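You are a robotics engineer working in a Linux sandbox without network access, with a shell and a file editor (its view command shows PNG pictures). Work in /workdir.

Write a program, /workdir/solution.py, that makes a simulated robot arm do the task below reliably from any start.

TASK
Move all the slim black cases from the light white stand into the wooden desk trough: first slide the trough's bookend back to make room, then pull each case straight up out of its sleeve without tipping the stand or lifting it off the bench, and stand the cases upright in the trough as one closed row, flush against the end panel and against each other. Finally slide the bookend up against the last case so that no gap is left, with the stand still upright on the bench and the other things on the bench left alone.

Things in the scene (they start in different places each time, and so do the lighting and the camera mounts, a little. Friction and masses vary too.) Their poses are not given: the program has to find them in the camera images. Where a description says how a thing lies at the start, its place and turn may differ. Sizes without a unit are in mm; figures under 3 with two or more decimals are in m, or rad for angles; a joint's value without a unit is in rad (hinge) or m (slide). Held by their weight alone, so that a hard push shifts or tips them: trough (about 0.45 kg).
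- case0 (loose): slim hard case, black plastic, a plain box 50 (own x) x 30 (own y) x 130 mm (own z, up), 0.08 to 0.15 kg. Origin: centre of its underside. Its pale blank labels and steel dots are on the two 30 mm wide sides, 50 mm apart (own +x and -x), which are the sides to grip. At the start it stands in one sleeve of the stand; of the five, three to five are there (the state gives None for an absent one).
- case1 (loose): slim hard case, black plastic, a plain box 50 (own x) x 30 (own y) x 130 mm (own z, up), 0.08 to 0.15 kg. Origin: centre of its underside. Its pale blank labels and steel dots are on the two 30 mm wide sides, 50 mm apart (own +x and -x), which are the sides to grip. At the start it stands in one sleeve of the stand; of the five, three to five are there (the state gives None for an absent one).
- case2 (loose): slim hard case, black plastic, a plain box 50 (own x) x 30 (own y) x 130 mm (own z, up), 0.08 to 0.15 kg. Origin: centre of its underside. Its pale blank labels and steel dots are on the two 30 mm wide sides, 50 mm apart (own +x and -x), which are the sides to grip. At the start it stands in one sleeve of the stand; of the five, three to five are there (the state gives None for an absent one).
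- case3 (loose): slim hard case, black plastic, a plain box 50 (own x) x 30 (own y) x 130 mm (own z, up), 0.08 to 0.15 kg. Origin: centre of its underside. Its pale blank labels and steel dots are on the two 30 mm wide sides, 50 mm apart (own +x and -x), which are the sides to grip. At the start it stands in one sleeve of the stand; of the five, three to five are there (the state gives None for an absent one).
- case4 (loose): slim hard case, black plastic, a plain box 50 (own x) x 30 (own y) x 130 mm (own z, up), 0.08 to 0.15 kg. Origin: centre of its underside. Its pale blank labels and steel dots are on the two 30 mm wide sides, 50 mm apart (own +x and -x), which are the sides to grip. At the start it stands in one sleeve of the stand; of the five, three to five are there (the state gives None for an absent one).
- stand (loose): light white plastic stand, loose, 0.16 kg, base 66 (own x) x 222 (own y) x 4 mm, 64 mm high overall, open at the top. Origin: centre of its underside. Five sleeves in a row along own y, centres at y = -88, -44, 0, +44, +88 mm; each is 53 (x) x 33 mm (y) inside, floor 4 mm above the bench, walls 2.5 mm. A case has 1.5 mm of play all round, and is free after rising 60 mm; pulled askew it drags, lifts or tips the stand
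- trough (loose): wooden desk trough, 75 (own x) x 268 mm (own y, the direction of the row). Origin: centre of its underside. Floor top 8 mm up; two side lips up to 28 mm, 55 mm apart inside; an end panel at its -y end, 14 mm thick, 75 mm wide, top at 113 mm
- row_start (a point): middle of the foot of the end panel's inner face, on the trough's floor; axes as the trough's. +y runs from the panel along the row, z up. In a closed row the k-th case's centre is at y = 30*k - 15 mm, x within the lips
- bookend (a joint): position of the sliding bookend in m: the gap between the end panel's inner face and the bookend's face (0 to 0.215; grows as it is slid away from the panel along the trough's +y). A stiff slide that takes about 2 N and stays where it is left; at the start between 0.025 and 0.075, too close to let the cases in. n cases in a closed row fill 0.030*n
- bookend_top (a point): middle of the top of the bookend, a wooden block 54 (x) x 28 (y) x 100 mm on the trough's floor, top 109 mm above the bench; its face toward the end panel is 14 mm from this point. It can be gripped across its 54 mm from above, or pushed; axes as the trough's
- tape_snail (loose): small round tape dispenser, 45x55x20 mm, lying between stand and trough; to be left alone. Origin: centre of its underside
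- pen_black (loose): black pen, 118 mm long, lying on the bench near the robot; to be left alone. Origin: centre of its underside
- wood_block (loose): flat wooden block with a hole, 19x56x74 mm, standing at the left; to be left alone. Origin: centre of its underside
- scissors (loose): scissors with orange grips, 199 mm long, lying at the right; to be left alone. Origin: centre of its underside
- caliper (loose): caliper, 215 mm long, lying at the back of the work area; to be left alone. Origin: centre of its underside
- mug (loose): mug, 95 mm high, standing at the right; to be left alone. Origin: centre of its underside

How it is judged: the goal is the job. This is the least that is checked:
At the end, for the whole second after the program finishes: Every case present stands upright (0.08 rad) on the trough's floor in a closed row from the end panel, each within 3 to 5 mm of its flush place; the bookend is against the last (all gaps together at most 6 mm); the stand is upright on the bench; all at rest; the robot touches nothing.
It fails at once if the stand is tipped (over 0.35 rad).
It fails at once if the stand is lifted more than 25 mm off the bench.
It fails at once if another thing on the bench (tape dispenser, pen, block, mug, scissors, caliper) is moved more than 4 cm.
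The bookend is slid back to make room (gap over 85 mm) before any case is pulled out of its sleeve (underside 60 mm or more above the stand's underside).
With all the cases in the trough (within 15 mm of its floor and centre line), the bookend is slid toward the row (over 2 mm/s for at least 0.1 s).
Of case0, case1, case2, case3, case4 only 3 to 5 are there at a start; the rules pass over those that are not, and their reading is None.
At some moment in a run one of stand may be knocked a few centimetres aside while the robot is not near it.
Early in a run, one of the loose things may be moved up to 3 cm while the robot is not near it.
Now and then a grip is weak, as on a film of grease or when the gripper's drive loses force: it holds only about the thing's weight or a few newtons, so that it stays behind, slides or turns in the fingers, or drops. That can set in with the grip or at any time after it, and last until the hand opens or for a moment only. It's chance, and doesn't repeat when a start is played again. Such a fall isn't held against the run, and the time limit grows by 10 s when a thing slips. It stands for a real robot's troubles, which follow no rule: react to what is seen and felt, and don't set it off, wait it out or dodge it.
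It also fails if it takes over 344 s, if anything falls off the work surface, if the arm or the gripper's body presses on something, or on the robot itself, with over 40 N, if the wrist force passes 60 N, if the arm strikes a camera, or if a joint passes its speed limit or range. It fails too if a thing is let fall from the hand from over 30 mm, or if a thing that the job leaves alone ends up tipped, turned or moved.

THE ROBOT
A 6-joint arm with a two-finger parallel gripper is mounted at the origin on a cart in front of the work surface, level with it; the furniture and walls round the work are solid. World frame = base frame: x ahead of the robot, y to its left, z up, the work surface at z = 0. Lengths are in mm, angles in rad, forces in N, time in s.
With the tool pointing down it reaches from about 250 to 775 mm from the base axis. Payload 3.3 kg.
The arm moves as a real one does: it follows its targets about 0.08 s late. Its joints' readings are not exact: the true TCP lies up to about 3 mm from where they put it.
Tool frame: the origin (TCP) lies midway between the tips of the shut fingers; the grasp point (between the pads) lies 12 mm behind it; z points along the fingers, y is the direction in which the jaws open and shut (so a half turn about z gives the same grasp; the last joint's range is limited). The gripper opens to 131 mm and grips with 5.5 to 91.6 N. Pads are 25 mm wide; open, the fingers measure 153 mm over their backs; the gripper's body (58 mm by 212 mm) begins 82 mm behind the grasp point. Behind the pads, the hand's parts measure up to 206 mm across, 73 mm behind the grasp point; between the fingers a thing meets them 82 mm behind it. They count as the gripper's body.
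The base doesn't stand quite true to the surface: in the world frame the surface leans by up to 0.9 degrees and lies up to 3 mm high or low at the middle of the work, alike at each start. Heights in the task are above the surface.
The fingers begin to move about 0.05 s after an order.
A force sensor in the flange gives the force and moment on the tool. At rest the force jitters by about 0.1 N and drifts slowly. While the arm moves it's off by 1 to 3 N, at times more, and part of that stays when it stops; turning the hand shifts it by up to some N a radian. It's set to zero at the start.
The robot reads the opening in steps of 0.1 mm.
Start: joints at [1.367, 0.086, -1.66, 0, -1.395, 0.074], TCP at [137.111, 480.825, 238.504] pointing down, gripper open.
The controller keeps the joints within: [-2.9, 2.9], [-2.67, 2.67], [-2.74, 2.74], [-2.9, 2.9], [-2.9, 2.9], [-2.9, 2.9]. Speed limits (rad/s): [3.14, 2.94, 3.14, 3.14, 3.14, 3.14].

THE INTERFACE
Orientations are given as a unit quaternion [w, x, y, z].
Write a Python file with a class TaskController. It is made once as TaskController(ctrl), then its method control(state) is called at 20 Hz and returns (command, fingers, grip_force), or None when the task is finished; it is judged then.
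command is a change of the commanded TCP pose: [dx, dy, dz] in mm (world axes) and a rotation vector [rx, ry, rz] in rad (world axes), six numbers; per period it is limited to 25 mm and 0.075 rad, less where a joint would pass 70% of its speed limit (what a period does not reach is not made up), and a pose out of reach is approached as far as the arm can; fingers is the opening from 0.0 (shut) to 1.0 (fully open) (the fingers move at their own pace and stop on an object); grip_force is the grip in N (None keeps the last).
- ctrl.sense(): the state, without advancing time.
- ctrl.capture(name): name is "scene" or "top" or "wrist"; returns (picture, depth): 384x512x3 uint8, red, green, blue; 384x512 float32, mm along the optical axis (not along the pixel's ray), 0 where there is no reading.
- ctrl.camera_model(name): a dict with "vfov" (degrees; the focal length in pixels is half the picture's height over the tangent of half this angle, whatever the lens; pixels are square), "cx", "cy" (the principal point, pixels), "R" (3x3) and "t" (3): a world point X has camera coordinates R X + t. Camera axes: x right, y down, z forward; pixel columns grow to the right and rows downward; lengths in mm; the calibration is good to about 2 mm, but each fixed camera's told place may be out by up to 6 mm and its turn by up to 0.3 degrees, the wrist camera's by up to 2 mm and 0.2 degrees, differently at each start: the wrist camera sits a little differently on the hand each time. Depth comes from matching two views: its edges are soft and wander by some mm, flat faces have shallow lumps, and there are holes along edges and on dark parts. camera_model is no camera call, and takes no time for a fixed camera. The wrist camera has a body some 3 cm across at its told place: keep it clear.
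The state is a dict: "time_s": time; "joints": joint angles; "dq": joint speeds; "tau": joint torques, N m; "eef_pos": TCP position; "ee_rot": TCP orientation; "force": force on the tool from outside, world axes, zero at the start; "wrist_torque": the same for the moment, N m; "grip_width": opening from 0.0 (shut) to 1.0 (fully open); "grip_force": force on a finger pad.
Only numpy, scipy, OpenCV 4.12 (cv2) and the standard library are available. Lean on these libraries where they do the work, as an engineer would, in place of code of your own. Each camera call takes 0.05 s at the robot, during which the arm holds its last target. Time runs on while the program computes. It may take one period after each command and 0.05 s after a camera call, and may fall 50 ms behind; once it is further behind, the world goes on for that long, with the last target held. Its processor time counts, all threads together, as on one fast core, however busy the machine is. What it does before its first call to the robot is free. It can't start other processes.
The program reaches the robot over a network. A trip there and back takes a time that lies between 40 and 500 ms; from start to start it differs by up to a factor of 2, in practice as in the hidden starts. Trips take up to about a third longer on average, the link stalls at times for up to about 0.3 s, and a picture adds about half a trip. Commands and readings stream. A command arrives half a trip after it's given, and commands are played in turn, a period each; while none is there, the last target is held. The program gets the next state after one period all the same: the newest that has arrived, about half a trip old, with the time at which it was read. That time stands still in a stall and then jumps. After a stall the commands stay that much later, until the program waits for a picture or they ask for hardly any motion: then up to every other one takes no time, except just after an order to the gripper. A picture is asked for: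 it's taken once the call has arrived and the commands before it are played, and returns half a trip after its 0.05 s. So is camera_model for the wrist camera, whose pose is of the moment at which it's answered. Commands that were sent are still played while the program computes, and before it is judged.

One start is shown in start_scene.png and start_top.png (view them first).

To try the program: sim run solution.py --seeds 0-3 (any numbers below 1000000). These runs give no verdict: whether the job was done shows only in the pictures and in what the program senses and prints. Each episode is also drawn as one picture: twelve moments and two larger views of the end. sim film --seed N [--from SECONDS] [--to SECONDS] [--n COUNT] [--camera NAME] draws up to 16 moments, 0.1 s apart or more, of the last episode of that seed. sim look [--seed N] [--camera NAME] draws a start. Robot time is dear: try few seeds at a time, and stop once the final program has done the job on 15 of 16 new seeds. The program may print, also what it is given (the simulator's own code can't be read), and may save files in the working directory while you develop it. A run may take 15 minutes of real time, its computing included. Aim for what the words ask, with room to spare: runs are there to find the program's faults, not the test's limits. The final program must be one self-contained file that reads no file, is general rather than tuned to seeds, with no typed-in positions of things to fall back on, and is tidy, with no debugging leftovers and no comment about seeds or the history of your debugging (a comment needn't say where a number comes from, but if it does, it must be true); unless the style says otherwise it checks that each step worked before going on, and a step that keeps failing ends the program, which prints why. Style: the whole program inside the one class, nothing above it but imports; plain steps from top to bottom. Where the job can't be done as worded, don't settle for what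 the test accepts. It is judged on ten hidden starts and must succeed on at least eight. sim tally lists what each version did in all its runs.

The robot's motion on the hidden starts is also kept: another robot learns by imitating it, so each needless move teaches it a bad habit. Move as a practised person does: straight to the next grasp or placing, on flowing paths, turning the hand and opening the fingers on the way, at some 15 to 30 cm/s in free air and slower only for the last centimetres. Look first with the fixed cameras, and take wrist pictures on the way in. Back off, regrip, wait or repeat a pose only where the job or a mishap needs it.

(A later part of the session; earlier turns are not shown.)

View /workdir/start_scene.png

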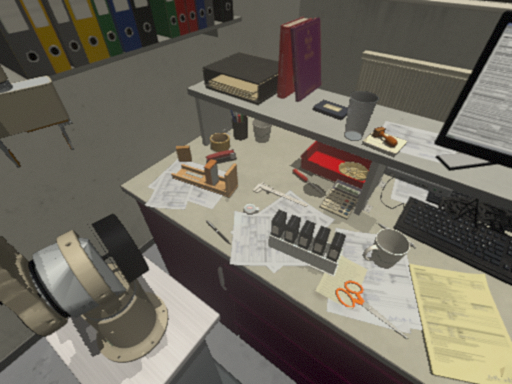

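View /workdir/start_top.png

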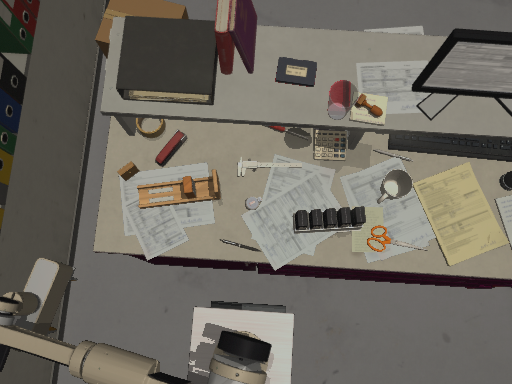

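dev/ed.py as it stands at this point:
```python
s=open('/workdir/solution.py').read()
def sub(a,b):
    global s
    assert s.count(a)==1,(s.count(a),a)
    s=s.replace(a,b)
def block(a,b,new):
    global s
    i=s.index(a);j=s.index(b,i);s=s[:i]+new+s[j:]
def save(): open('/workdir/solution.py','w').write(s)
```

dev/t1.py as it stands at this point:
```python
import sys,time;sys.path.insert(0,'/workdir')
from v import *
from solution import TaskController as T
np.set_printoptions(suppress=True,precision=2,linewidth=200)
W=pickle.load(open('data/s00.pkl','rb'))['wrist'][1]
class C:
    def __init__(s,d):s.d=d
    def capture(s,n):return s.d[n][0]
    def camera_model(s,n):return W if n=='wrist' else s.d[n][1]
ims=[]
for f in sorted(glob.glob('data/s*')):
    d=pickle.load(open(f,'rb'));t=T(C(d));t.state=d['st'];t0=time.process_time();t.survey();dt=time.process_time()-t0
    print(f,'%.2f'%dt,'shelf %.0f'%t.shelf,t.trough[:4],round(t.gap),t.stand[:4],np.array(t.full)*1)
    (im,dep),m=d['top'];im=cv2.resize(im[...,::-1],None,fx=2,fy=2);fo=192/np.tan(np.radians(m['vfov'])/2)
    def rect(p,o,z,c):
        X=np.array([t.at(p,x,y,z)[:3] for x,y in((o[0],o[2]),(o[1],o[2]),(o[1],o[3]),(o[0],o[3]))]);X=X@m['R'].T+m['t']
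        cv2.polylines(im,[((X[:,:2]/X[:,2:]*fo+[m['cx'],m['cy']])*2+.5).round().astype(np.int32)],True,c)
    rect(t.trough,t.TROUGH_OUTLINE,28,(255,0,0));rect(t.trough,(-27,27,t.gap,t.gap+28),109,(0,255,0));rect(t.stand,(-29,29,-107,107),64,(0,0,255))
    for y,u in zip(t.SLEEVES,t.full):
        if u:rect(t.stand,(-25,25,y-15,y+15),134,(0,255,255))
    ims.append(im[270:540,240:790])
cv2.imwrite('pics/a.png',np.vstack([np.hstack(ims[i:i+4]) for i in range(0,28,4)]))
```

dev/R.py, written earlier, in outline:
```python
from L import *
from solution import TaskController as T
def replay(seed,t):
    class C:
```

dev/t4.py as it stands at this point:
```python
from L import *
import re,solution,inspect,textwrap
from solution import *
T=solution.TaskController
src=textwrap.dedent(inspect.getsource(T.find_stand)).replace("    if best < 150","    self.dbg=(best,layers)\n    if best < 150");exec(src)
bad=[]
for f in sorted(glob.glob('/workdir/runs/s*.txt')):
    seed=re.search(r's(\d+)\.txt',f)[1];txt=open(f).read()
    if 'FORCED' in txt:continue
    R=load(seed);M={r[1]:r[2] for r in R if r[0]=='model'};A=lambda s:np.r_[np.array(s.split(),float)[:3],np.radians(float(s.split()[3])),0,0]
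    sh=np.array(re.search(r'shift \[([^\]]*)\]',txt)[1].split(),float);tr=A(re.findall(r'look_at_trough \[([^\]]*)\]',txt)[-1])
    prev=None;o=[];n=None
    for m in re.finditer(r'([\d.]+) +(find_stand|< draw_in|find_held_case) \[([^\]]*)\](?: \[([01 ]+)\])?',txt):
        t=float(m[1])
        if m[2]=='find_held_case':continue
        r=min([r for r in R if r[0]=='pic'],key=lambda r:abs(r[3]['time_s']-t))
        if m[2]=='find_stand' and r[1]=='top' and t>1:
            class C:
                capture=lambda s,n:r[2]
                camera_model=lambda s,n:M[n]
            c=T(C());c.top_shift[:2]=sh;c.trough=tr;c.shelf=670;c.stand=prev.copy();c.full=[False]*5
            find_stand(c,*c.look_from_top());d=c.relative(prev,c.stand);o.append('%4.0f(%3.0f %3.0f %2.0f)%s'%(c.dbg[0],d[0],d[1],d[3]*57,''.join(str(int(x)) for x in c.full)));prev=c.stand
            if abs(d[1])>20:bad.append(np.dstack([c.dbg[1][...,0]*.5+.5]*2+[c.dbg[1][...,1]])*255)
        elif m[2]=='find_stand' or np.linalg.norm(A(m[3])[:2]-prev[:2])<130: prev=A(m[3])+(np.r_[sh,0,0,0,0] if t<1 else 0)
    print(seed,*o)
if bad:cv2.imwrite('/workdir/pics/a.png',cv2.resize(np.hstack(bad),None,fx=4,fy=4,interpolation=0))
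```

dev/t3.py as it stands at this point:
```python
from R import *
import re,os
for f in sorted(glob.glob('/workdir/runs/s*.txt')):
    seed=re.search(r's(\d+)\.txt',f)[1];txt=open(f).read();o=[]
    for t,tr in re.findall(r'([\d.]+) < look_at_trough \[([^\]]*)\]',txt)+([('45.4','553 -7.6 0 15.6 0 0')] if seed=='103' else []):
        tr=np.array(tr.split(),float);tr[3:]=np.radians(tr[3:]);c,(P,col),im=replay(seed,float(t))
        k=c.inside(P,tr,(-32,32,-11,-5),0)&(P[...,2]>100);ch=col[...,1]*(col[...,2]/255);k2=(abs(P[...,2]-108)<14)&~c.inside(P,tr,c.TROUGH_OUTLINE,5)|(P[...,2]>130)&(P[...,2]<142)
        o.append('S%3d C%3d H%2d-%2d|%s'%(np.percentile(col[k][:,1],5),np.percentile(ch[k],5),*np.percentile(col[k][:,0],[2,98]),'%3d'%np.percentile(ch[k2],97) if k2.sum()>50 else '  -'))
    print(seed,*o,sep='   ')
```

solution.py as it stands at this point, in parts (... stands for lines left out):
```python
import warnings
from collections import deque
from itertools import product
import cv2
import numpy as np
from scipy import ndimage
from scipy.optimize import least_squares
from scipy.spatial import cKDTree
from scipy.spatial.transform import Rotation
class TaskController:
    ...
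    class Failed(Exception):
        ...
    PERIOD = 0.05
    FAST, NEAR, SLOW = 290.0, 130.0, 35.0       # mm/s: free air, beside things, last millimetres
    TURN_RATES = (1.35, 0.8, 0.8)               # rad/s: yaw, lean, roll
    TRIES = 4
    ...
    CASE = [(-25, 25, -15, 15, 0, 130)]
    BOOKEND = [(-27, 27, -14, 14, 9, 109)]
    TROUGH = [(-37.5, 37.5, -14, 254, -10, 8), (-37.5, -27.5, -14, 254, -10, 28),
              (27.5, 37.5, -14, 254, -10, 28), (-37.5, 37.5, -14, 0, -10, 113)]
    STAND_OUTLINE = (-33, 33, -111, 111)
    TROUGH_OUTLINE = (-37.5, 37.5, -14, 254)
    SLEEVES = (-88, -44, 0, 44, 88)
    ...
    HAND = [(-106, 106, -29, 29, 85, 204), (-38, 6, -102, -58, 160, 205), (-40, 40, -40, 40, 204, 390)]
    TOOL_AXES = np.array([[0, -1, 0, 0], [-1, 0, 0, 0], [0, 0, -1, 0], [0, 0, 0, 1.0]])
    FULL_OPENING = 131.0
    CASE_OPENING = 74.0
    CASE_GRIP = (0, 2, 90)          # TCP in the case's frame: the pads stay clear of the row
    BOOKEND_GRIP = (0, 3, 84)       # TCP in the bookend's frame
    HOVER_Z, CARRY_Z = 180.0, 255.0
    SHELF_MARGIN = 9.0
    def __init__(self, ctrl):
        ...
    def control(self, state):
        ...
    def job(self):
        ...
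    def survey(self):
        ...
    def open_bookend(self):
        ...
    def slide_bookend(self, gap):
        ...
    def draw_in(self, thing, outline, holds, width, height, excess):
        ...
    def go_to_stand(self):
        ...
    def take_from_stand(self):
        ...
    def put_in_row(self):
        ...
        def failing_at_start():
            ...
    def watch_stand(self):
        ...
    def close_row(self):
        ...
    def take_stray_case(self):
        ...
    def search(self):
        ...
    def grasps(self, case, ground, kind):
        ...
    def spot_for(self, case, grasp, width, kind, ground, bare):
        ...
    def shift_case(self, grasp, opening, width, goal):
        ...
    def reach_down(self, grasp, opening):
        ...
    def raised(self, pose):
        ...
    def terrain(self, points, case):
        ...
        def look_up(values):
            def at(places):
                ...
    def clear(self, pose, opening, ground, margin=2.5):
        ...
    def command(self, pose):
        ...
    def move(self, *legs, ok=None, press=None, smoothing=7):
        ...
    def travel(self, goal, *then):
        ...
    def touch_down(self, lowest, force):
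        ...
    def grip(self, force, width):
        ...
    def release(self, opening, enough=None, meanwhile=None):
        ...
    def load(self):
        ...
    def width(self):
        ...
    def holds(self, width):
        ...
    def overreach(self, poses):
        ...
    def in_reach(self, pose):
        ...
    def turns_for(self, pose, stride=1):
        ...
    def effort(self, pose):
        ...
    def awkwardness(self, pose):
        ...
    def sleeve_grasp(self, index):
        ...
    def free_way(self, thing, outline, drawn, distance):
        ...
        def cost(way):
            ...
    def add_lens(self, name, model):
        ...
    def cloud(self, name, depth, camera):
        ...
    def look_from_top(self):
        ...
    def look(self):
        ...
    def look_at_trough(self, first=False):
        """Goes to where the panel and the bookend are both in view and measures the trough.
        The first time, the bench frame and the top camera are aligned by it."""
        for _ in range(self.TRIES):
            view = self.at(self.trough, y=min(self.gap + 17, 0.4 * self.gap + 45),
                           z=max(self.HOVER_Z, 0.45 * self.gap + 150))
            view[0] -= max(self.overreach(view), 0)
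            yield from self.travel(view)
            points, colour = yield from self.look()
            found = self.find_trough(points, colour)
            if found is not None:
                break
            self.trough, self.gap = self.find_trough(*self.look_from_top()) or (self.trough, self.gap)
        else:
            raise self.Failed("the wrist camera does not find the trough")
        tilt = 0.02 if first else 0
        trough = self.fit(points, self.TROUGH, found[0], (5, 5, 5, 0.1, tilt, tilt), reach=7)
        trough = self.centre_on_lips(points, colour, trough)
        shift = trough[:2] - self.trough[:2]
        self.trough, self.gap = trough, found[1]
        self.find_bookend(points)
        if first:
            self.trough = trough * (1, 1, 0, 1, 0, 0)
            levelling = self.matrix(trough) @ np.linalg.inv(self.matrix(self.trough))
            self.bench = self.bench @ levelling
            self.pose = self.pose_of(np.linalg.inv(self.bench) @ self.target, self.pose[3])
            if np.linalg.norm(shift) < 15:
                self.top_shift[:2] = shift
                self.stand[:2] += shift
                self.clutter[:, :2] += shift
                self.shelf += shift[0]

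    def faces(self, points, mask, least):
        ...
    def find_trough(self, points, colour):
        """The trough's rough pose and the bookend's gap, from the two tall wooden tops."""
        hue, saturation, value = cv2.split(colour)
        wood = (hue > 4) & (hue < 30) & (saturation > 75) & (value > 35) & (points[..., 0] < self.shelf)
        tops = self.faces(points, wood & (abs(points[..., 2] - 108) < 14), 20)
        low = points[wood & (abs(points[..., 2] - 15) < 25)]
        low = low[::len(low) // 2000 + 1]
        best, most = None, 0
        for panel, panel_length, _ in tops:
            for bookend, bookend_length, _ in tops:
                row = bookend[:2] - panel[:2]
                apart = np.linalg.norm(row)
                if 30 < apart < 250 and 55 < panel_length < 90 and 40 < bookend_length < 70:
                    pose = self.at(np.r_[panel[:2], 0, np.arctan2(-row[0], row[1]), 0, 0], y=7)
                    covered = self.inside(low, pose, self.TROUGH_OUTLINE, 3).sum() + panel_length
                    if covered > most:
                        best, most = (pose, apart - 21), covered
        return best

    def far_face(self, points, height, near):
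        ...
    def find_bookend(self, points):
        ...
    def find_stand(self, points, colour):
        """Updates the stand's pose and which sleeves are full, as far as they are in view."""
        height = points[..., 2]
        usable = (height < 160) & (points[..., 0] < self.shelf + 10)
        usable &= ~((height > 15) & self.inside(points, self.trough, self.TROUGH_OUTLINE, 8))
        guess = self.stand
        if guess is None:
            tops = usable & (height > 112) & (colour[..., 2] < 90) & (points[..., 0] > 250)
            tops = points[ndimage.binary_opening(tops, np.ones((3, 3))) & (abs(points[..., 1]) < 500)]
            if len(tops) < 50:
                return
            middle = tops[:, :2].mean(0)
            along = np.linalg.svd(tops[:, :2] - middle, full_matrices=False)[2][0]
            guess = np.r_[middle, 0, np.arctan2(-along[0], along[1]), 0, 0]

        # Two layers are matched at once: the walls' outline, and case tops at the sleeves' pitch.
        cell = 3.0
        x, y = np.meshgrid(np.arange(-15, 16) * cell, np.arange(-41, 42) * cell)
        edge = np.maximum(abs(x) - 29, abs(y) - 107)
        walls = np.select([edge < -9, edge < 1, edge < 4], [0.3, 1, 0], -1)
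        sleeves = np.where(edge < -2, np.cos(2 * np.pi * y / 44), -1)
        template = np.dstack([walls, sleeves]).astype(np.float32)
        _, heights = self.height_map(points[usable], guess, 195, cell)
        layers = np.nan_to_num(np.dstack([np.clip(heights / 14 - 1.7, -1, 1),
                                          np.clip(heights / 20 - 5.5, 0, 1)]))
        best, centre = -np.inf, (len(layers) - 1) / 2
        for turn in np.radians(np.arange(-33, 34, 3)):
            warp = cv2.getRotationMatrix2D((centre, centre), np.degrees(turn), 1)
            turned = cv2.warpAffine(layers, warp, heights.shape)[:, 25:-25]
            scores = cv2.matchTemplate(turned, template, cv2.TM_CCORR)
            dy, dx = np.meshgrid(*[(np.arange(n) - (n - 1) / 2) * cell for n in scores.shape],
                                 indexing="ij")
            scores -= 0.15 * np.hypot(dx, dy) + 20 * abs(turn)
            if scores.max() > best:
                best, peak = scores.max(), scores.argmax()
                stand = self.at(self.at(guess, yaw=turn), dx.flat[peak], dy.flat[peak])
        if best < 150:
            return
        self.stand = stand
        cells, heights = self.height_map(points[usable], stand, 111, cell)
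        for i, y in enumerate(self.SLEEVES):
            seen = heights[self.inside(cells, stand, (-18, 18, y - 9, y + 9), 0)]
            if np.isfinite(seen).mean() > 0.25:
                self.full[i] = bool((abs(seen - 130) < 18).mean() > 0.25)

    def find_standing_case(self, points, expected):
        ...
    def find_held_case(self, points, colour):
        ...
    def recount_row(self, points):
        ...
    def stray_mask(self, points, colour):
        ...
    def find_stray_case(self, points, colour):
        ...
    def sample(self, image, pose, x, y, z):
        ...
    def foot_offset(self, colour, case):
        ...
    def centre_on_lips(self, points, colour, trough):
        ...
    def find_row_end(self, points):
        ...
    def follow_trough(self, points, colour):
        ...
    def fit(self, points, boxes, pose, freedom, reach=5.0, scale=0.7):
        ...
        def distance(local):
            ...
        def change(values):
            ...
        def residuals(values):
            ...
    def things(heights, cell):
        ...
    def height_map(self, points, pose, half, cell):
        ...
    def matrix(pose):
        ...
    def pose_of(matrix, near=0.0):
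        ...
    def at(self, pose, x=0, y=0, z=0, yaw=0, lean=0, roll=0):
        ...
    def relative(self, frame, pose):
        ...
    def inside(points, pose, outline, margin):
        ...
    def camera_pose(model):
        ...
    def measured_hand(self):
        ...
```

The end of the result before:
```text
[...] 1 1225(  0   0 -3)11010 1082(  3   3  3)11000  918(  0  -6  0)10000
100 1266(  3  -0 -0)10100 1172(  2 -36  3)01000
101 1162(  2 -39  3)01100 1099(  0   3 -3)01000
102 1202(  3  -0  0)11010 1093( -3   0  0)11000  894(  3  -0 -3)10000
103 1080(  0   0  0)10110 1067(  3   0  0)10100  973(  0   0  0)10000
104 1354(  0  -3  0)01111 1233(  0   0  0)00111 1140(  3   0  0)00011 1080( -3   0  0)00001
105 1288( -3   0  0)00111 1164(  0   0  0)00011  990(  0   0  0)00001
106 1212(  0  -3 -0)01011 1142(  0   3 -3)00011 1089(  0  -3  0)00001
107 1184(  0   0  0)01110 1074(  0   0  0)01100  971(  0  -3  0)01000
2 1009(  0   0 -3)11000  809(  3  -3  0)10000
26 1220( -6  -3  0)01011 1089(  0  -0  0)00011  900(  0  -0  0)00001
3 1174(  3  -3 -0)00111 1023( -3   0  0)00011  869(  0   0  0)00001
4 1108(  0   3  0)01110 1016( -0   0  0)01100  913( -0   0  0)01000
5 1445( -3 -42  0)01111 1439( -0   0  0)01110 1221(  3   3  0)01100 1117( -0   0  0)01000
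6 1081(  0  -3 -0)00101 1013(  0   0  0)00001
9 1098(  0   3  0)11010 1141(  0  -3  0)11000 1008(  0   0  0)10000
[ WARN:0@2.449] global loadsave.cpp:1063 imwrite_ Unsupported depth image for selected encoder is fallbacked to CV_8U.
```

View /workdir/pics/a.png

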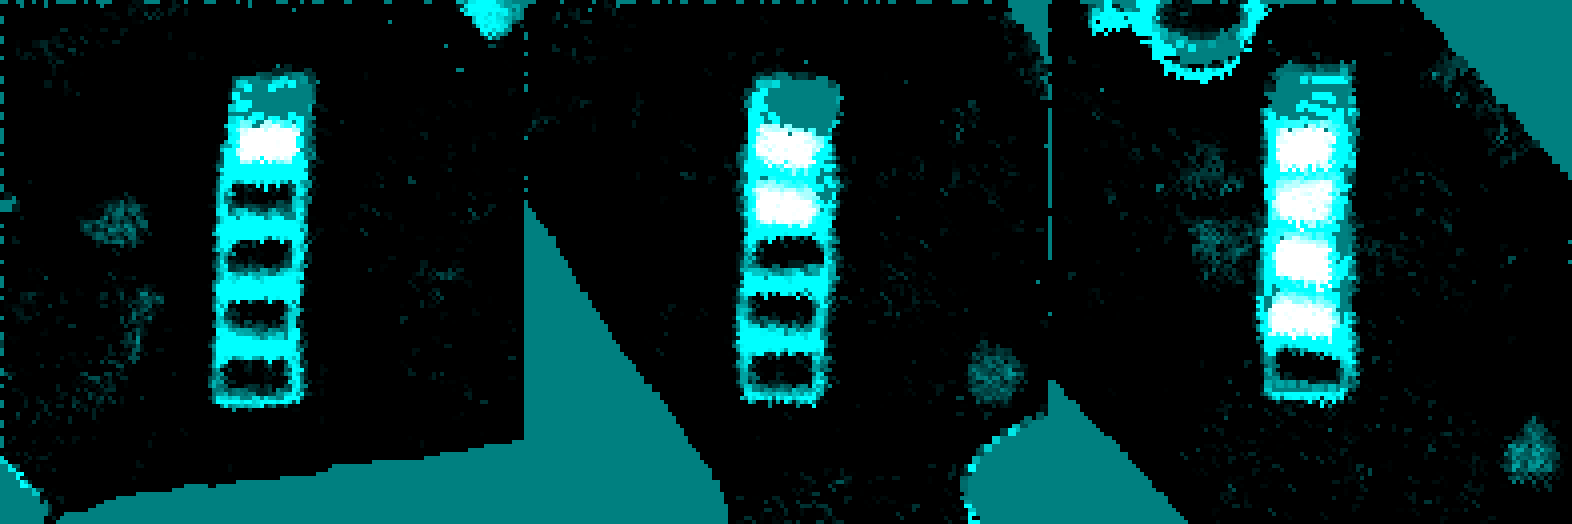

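```bash
cd /workdir/dev; python3 - <<'E'
from ed import *
block("        # Two layers are matched","        best, centre",'''        # Three layers are matched at once: raised on the walls, no bench there, tops at the sleeves.
        cell = 3.0
        x, y = np.meshgrid(np.arange(-15, 16) * cell, np.arange(-48, 49) * cell)
        edge = np.maximum(abs(x) - 29, abs(y) - 107)
        pitch = np.cos(2 * np.pi * y / 44)
        walls = (edge < 1) & ((edge > -7) | (pitch < -0.5))
        template = np.dstack([walls - 0.7 * (edge > 4), -1.0 * walls, np.where(edge < -2, pitch, -1)])
        template = template.astype(np.float32)
        _, heights = self.height_map(points[usable], guess, 216, cell)
        layers = np.nan_to_num(np.dstack([heights / 14 - 1.5, 2 - heights / 10, heights / 20 - 5.5]).clip(0, 1))
''')
sub("[:, 25:-25]","[:, 32:-32]")
sub("0.15 * np.hypot(dx, dy)","0.4 * np.hypot(dx, dy)")
block("        hue, saturation, value = cv2.split","        best, most",'''        hue, saturation, value = cv2.split(colour)
        wood = (hue > 4) & (hue < 38) & (saturation * (value / 255) > 18) & (points[..., 0] < self.shelf)
        tops = self.faces(points, wood & (saturation > 35) & (abs(points[..., 2] - 108) < 14), 20)
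        low = points[wood & (saturation > 65) & (abs(points[..., 2] - 20) < 18)]
        low = low[::len(low) // 2000 + 1]
''')
sub("for panel, panel_length, _ in tops:","for panel, panel_length, panel_width in tops:")
sub("for bookend, bookend_length, _ in tops:","for bookend, bookend_length, bookend_width in tops:")
sub("                if 30 < apart < 250 and 55 < panel_length < 90 and 40 < bookend_length < 70:","                if (30 < apart < 250 and 55 < panel_length < 90 and 40 < bookend_length < 70\n                        and panel_width < 28 and bookend_width < 44):")
block("            if np.linalg.norm(shift) < 15:","    def faces",'''            if abs(shift).max() < 18:
                self.top_shift[:2] = shift
                self.stand[:2] += shift
                self.clutter[:, :2] += shift
                self.shelf += min(shift[0], 4)
            else:   # The trough itself has been moved, so the top camera's error stays unknown.
                self.shelf -= 5

''')
save()
E
cd ..; python3 dev/t4.py; python3 dev/t1.py | cut -c6-
cat > dev/t5.py <<'E'
from R import *
import re
for f in sorted(glob.glob('/workdir/runs/s*.txt')):
    seed=re.search(r's(\d+)\.txt',f)[1];txt=open(f).read();o=[]
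    for t,tr in re.findall(r'([\d.]+) < look_at_trough \[([^\]]*)\]',txt)+([('45.4','553 -7.6 0 15.6 0 0')] if seed=='103' else []):
        tr=np.array(tr.split(),float);tr[3:]=np.radians(tr[3:]);c,(P,col),im=replay(seed,float(t));f=c.find_trough(P,col)
        o.append(None if f is None else (c.relative(tr,f[0])*[1,1,1,57,0,0])[[0,1,3]])
    print(seed,*o,end='; ')
E
python3 dev/t5.py
```

View /workdir/pics/a.png

```text
1  680(  0   0  0)11010  600(  0   0  0)11000  509(  3  -3  0)10000
100  607(  3  -3 -0)10100  546(  0   0  3)10000
101  522(  0  -3  0)11000  549( -0  -0  0)10000
102  688(  3  -0  0)11010  615(  0   0  0)11000  523(  0   0  0)10000
103  610(  0  -3  0)10110  592(  3   3  0)10100  563(  0  -3  0)10000
104  648(  0  -3  0)01111  617(  0   0  0)00111  569(  3   3  0)00011  553( -3  -3  0)00001
105  691( -3   0  0)00111  657(  0   0  0)00011  549(  0   0  0)00001
106  638(  0  -0 -0)01011  585( -0   0  0)00011  585( -0   0  0)00001
107  634(  0   0  0)01110  597(  0   0  0)01100  550(  0   0  0)01000
2  530( -0  -3 -3)11000  451(  3   0  0)10000
26  677( -6  -3  0)01011  620(  0  -0  0)00011  485(  0  -0  0)00001
3  649(  3  -3 -0)00111  592( -3   0  0)00011  549(  0   0  0)00001
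4  666(  3  -0  0)01110  622( -3   0  0)01100  569(  0   0  0)01000
5  651( -3  -3  0)11110  559(  0   0  0)11100  561(  0   0  0)11000  485(  0   0  0)10000
6  545(  0   0 -0)00101  571(  0   0  0)00001
9  568(  0   0  0)11010  634(  0   0  0)11000  556(  0  -3  0)10000
s00.pkl 0.10 shelf 675 [403.36 154.45   0.     0.05] 32 [ 526.15 -194.6     0.      2.44] [1 0 1 1 1]
s01.pkl 0.08 shelf 669 [515.2  102.79   0.     0.41] 31 [ 428.85 -181.1     0.      0.01] [1 1 0 1 1]
s02.pkl 0.08 shelf 679 [ 368.51 -287.89    0.     -0.32] 70 [487.51 131.79   0.     0.62] [1 1 0 0 1]
s03.pkl 0.08 shelf 677 [ 436.86 -384.12    0.     -0.4 ] 61 [539.41 158.6    0.     1.16] [0 1 1 1 0]
s04.pkl 0.08 shelf 667 [ 452.35 -218.88    0.     -0.31] 60 [449.79 270.46   0.     0.59] [0 1 1 1 1]
s05.pkl 0.08 shelf 671 [475.85  45.29   0.    -0.13] 49 [ 545.99 -285.      0.      0.73] [1 1 1 1 1]
s06.pkl 0.08 shelf 672 [ 483.05 -322.85    0.     -0.11] 48 [528.09 199.25   0.     3.04] [1 0 1 0 1]
s07.pkl 0.09 shelf 676 [494.77   5.05   0.    -0.22] 35 [ 490.95 -249.77    0.      2.68] [1 1 1 0 1]
s08.pkl 0.09 shelf 670 [ 463.45 -352.96    0.      0.25] 42 [517.19  89.48   0.     1.06] [1 1 1 0 0]
s09.pkl 0.09 shelf 680 [571.14 110.32   0.     0.27] 56 [ 486.32 -148.46    0.      0.48] [1 1 0 1 1]
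s10.pkl 0.09 shelf 673 [ 450.62 -309.73    0.     -0.32] 70 [513.69 182.86   0.     1.92] [0 1 0 1 1]
s11.pkl 0.09 shelf 665 [ 343.58 -414.46    0.     -0.41] 38 [452.91 118.94   0.     1.04] [1 1 1 1 0]
s12.pkl 0.09 shelf 674 [405.19 178.17   0.    -0.25] 66 [ 572.1  -182.6     0.      2.56] [1 1 1 1 1]
s13.pkl 0.09 shelf 677 [457.9   57.08   0.    -0.19] 60 [ 564.59 -203.38    0.      2.46] [0 0 1 1 1]
s14.pkl 0.09 shelf 671 [512.02 178.19   0.     0.29] 65 [ 448.46 -224.7     0.      2.37] [1 1 1 1 1]
s15.pkl 0.09 shelf 672 [ 454.75 -178.58    0.     -0.33] 59 [396.52 239.66   0.    -2.76] [1 1 0 1 0]
s16.pkl 0.09 shelf 671 [491.11  20.5    0.    -0.08] 61 [ 476.05 -188.6     0.      1.42] [1 0 0 1 1]
s17.pkl 0.09 shelf 668 [ 436.17 -393.93    0.     -0.09] 49 [449.27 228.64   0.    -2.87] [1 1 1 1 1]
s18.pkl 0.09 shelf 675 [ 562.45 -216.95    0.      0.37] 30 [456.01 205.72   0.     3.11] [1 0 1 0 1]
s19.pkl 0.09 shelf 676 [470.33  99.28   0.     0.31] 68 [ 508.3  -144.99    0.      2.2 ] [0 1 1 1 1]
s20.pkl 0.08 shelf 670 [433.82 -23.5    0.     0.05] 40 [ 480.94 -239.15    0.      2.6 ] [1 1 0 1 1]
s21.pkl 0.09 shelf 678 [ 426.82 -380.29    0.     -0.28] 63 [541.04 280.02   0.     0.23] [1 1 1 0 0]
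s22.pkl 0.09 shelf 671 [435.63  12.54   0.     0.08] 48 [ 505.67 -211.22    0.      0.09] [0 1 1 1 1]
s23.pkl 0.09 shelf 672 [ 509.05 -296.22    0.     -0.3 ] 69 [527.15 253.43   0.     0.93] [1 1 1 1 1]
s24.pkl 0.09 shelf 668 [405.07 144.99   0.     0.04] 38 [499.35 -97.91   0.     0.77] [1 1 1 0 1]
s25.pkl 0.09 shelf 667 [ 390.18 -247.5     0.     -0.08] 60 [481.99 118.76   0.     1.18] [0 1 1 0 1]
s26.pkl 0.09 shelf 667 [ 401.62 -326.08    0.      0.19] 45 [577.79  89.17   0.    -2.75] [1 1 0 1 1]
s27.pkl 0.09 shelf 677 [484.45 129.36   0.    -0.14] 70 [ 416.2  -194.05    0.     -0.32] [1 0 1 0 1]
s28.pkl 0.08 shelf 673 [ 412.49 -229.06    0.     -0.34] 71 [431.38 292.86   0.     0.87] [1 1 1 1 1]
s29.pkl 0.09 shelf 671 [ 388.57 -250.79    0.     -0.14] 65 [419.13 187.43   0.     0.66] [0 1 1 1 1]
1 [-0.2 -1.0 -0.4] [ 0.1 -0.6  0.2] [ 0.1 -1.0  0.2] [ 0.3 -1.3  0.1] [ 0.2 -0.8 -0.1]; 10 [-1.7 -2.5  0.1]; 100 [-0.9  0.0 -0.0] [-0.0 -1.2  0.1]; 101 [-1.1 -0.8  0.3] [-1.2 -1.6 -0.5]; 102 [-0.7  1.2 -0.3] [-0.4 -1.5 -0.1]; 103 [-0.7 -0.9 -0.3] [-0.7 -1.9 -0.5]; 104 [-0.5  1.7 -0.1] [0.0 3.0 0.2] [-0.6 -0.5 -0.0]; 105 [-1.4 -1.3 -0.3] [-0.0 -0.2  0.1]; 106 [-0.2 -0.4  0.2] [ 0.0 -0.6  0.2]; 107 [-1.6 -0.8 -0.9] [-0.7 -0.5 -0.4]; 11 [-0.7 -0.0 -0.2]; 13 [-1.0  1.2 -0.5]; 14 [-0.9 -0.0 -0.0]; 15 [-1.1 -1.5 -0.2]; 16 [-0.8 -1.4  0.0]; 17 [-0.8 -1.8 -0.4]; 18 [-0.7  0.8 -0.5] [-0.5  0.1  0.2]; 19 [-0.1  1.5  0.1]; 2 [-0.6  0.4 -0.2] [-0.5 -1.1 -0.5]; 26 [-1.8 -1.2 -0.6] [-1.5 -0.9 -0.3]; 3 [-1.0 -1.0 -0.7] [-1.0 -1.4 -0.5]; 4 [-0.6 -0.1  0.5] [ 0.2 -0.8 -0.4]; 5 [-1.4 -0.8 -0.5] [-0.8 -0.9 -0.0]; 6 [-0.4  1.1  0.5] [-0.9 -0.9 -0.4]; 7 [-0.9 -1.3 -0.1] [-0.4 -1.0  0.1]; 9 [-0.1 -0.5  0.3] [ 0.5 -1.2 -0.3] [ 0.7 -1.4 -0.1];
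```

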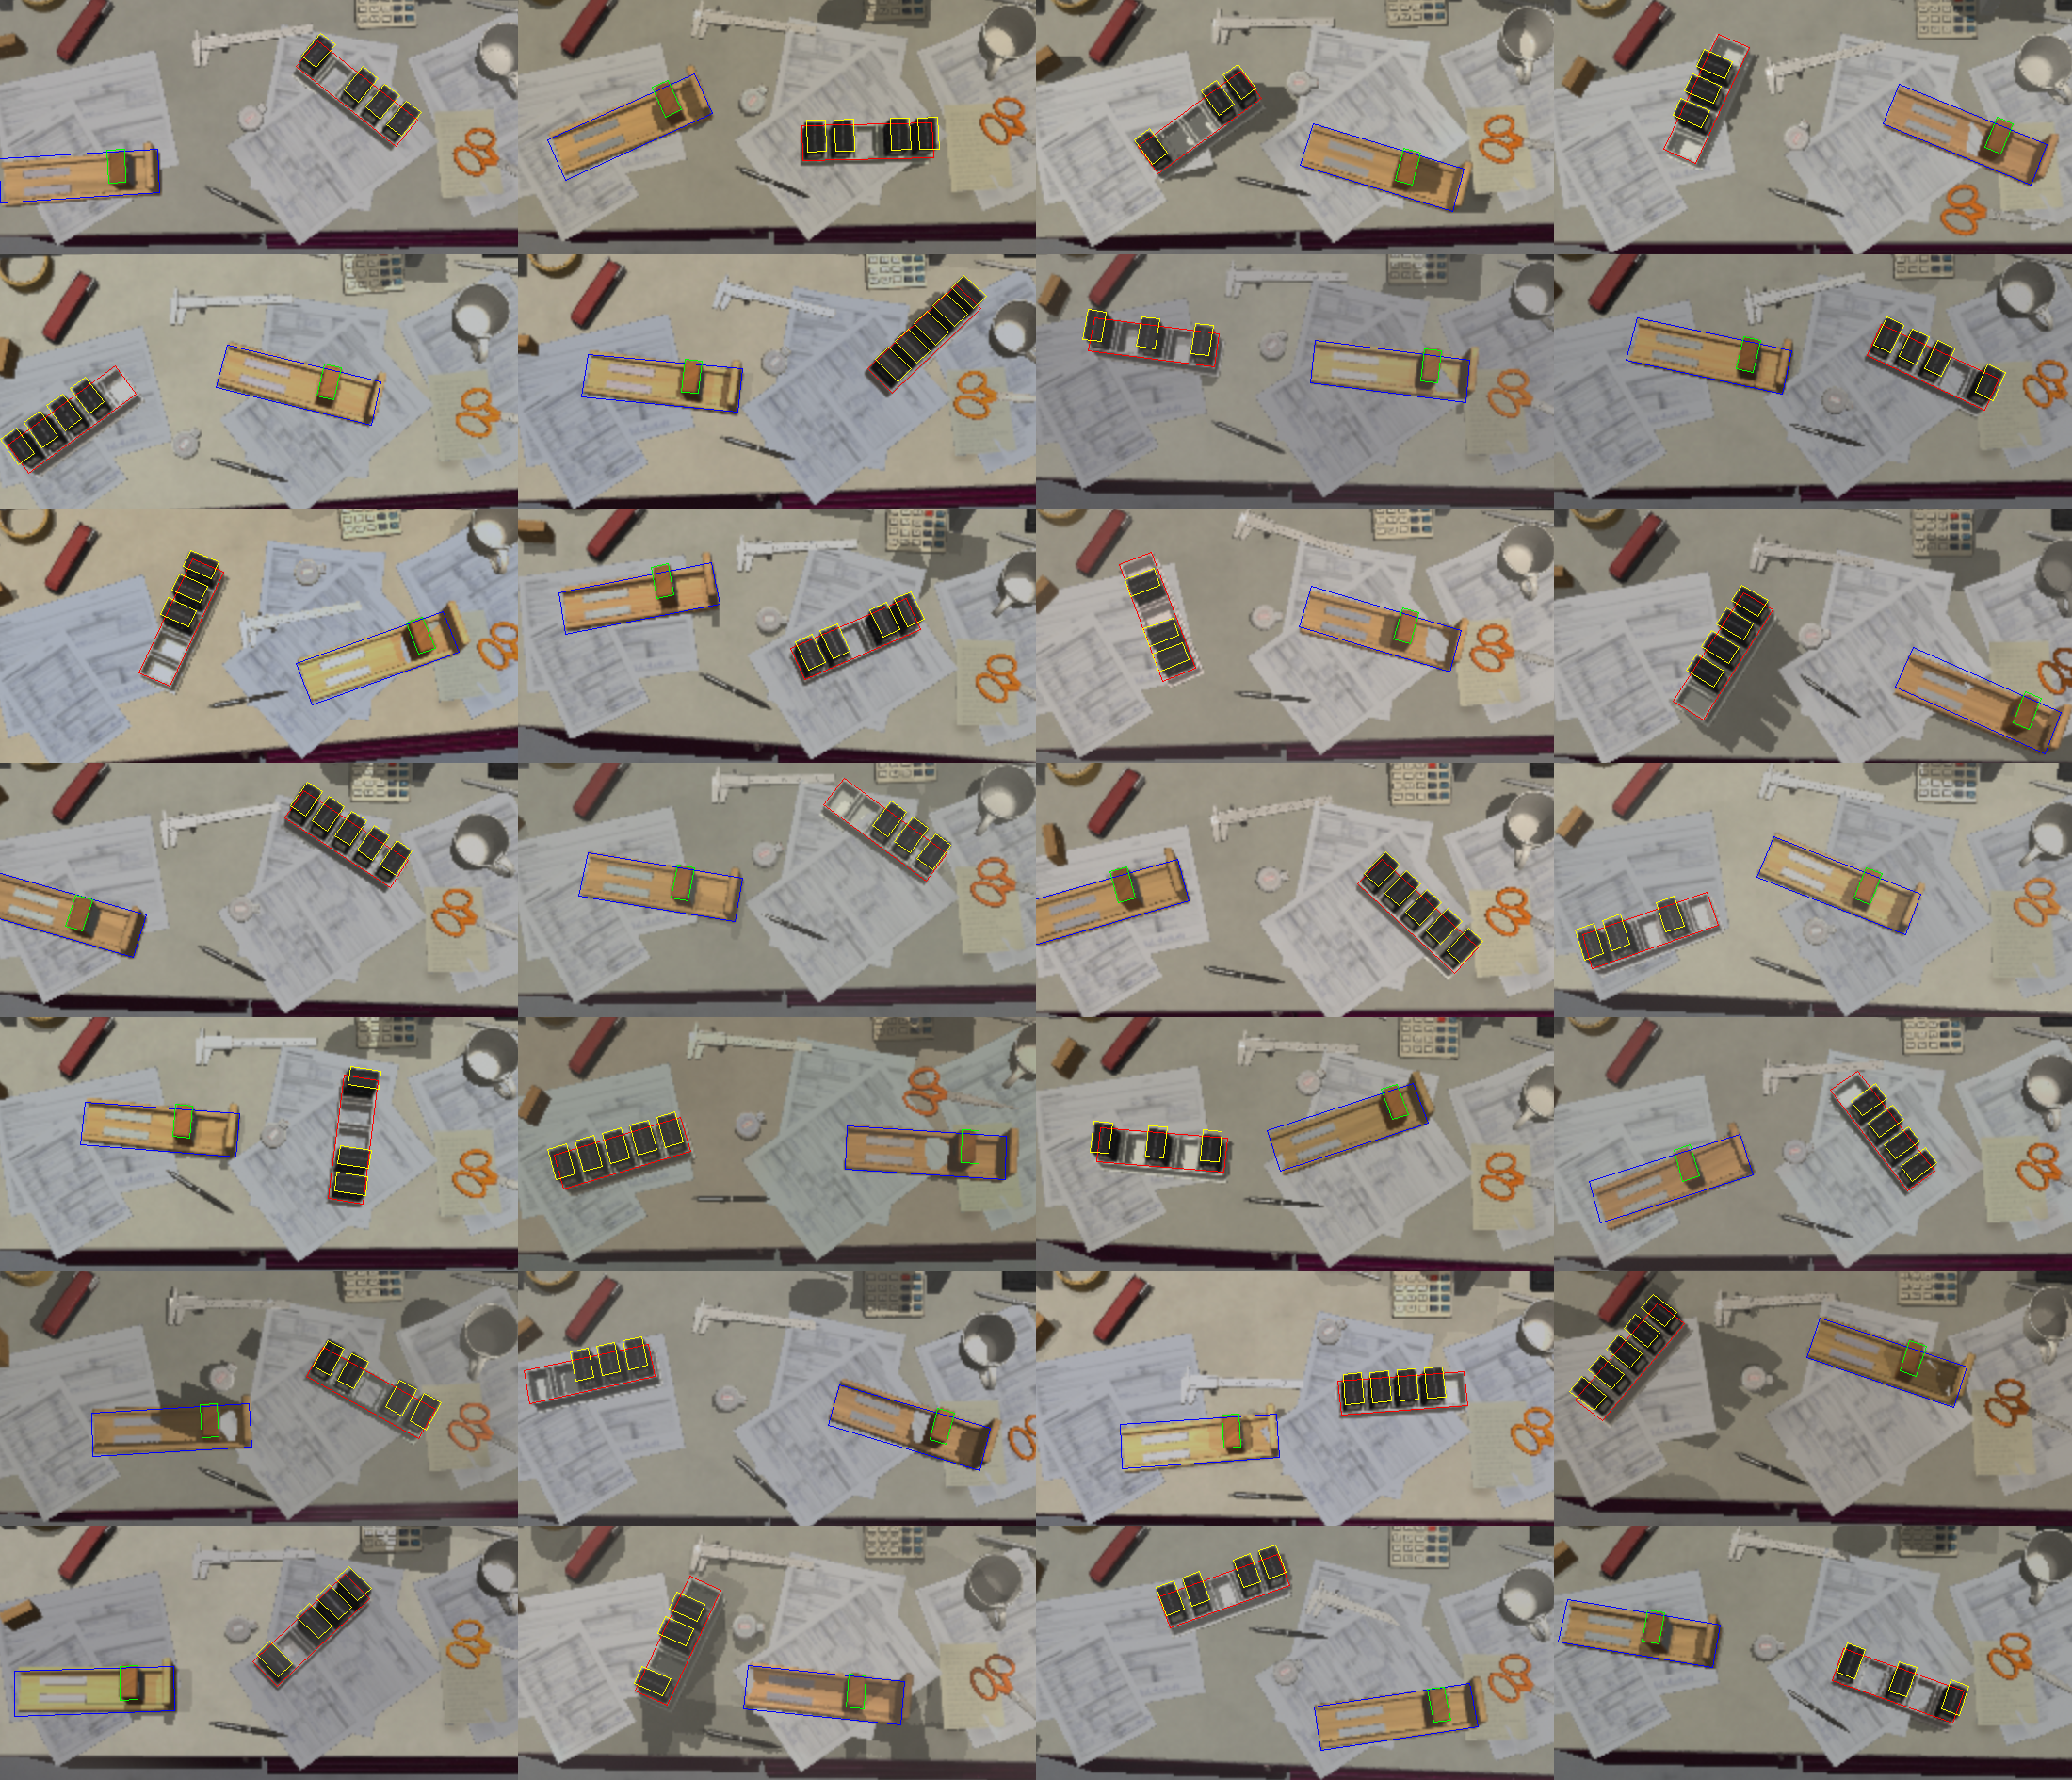

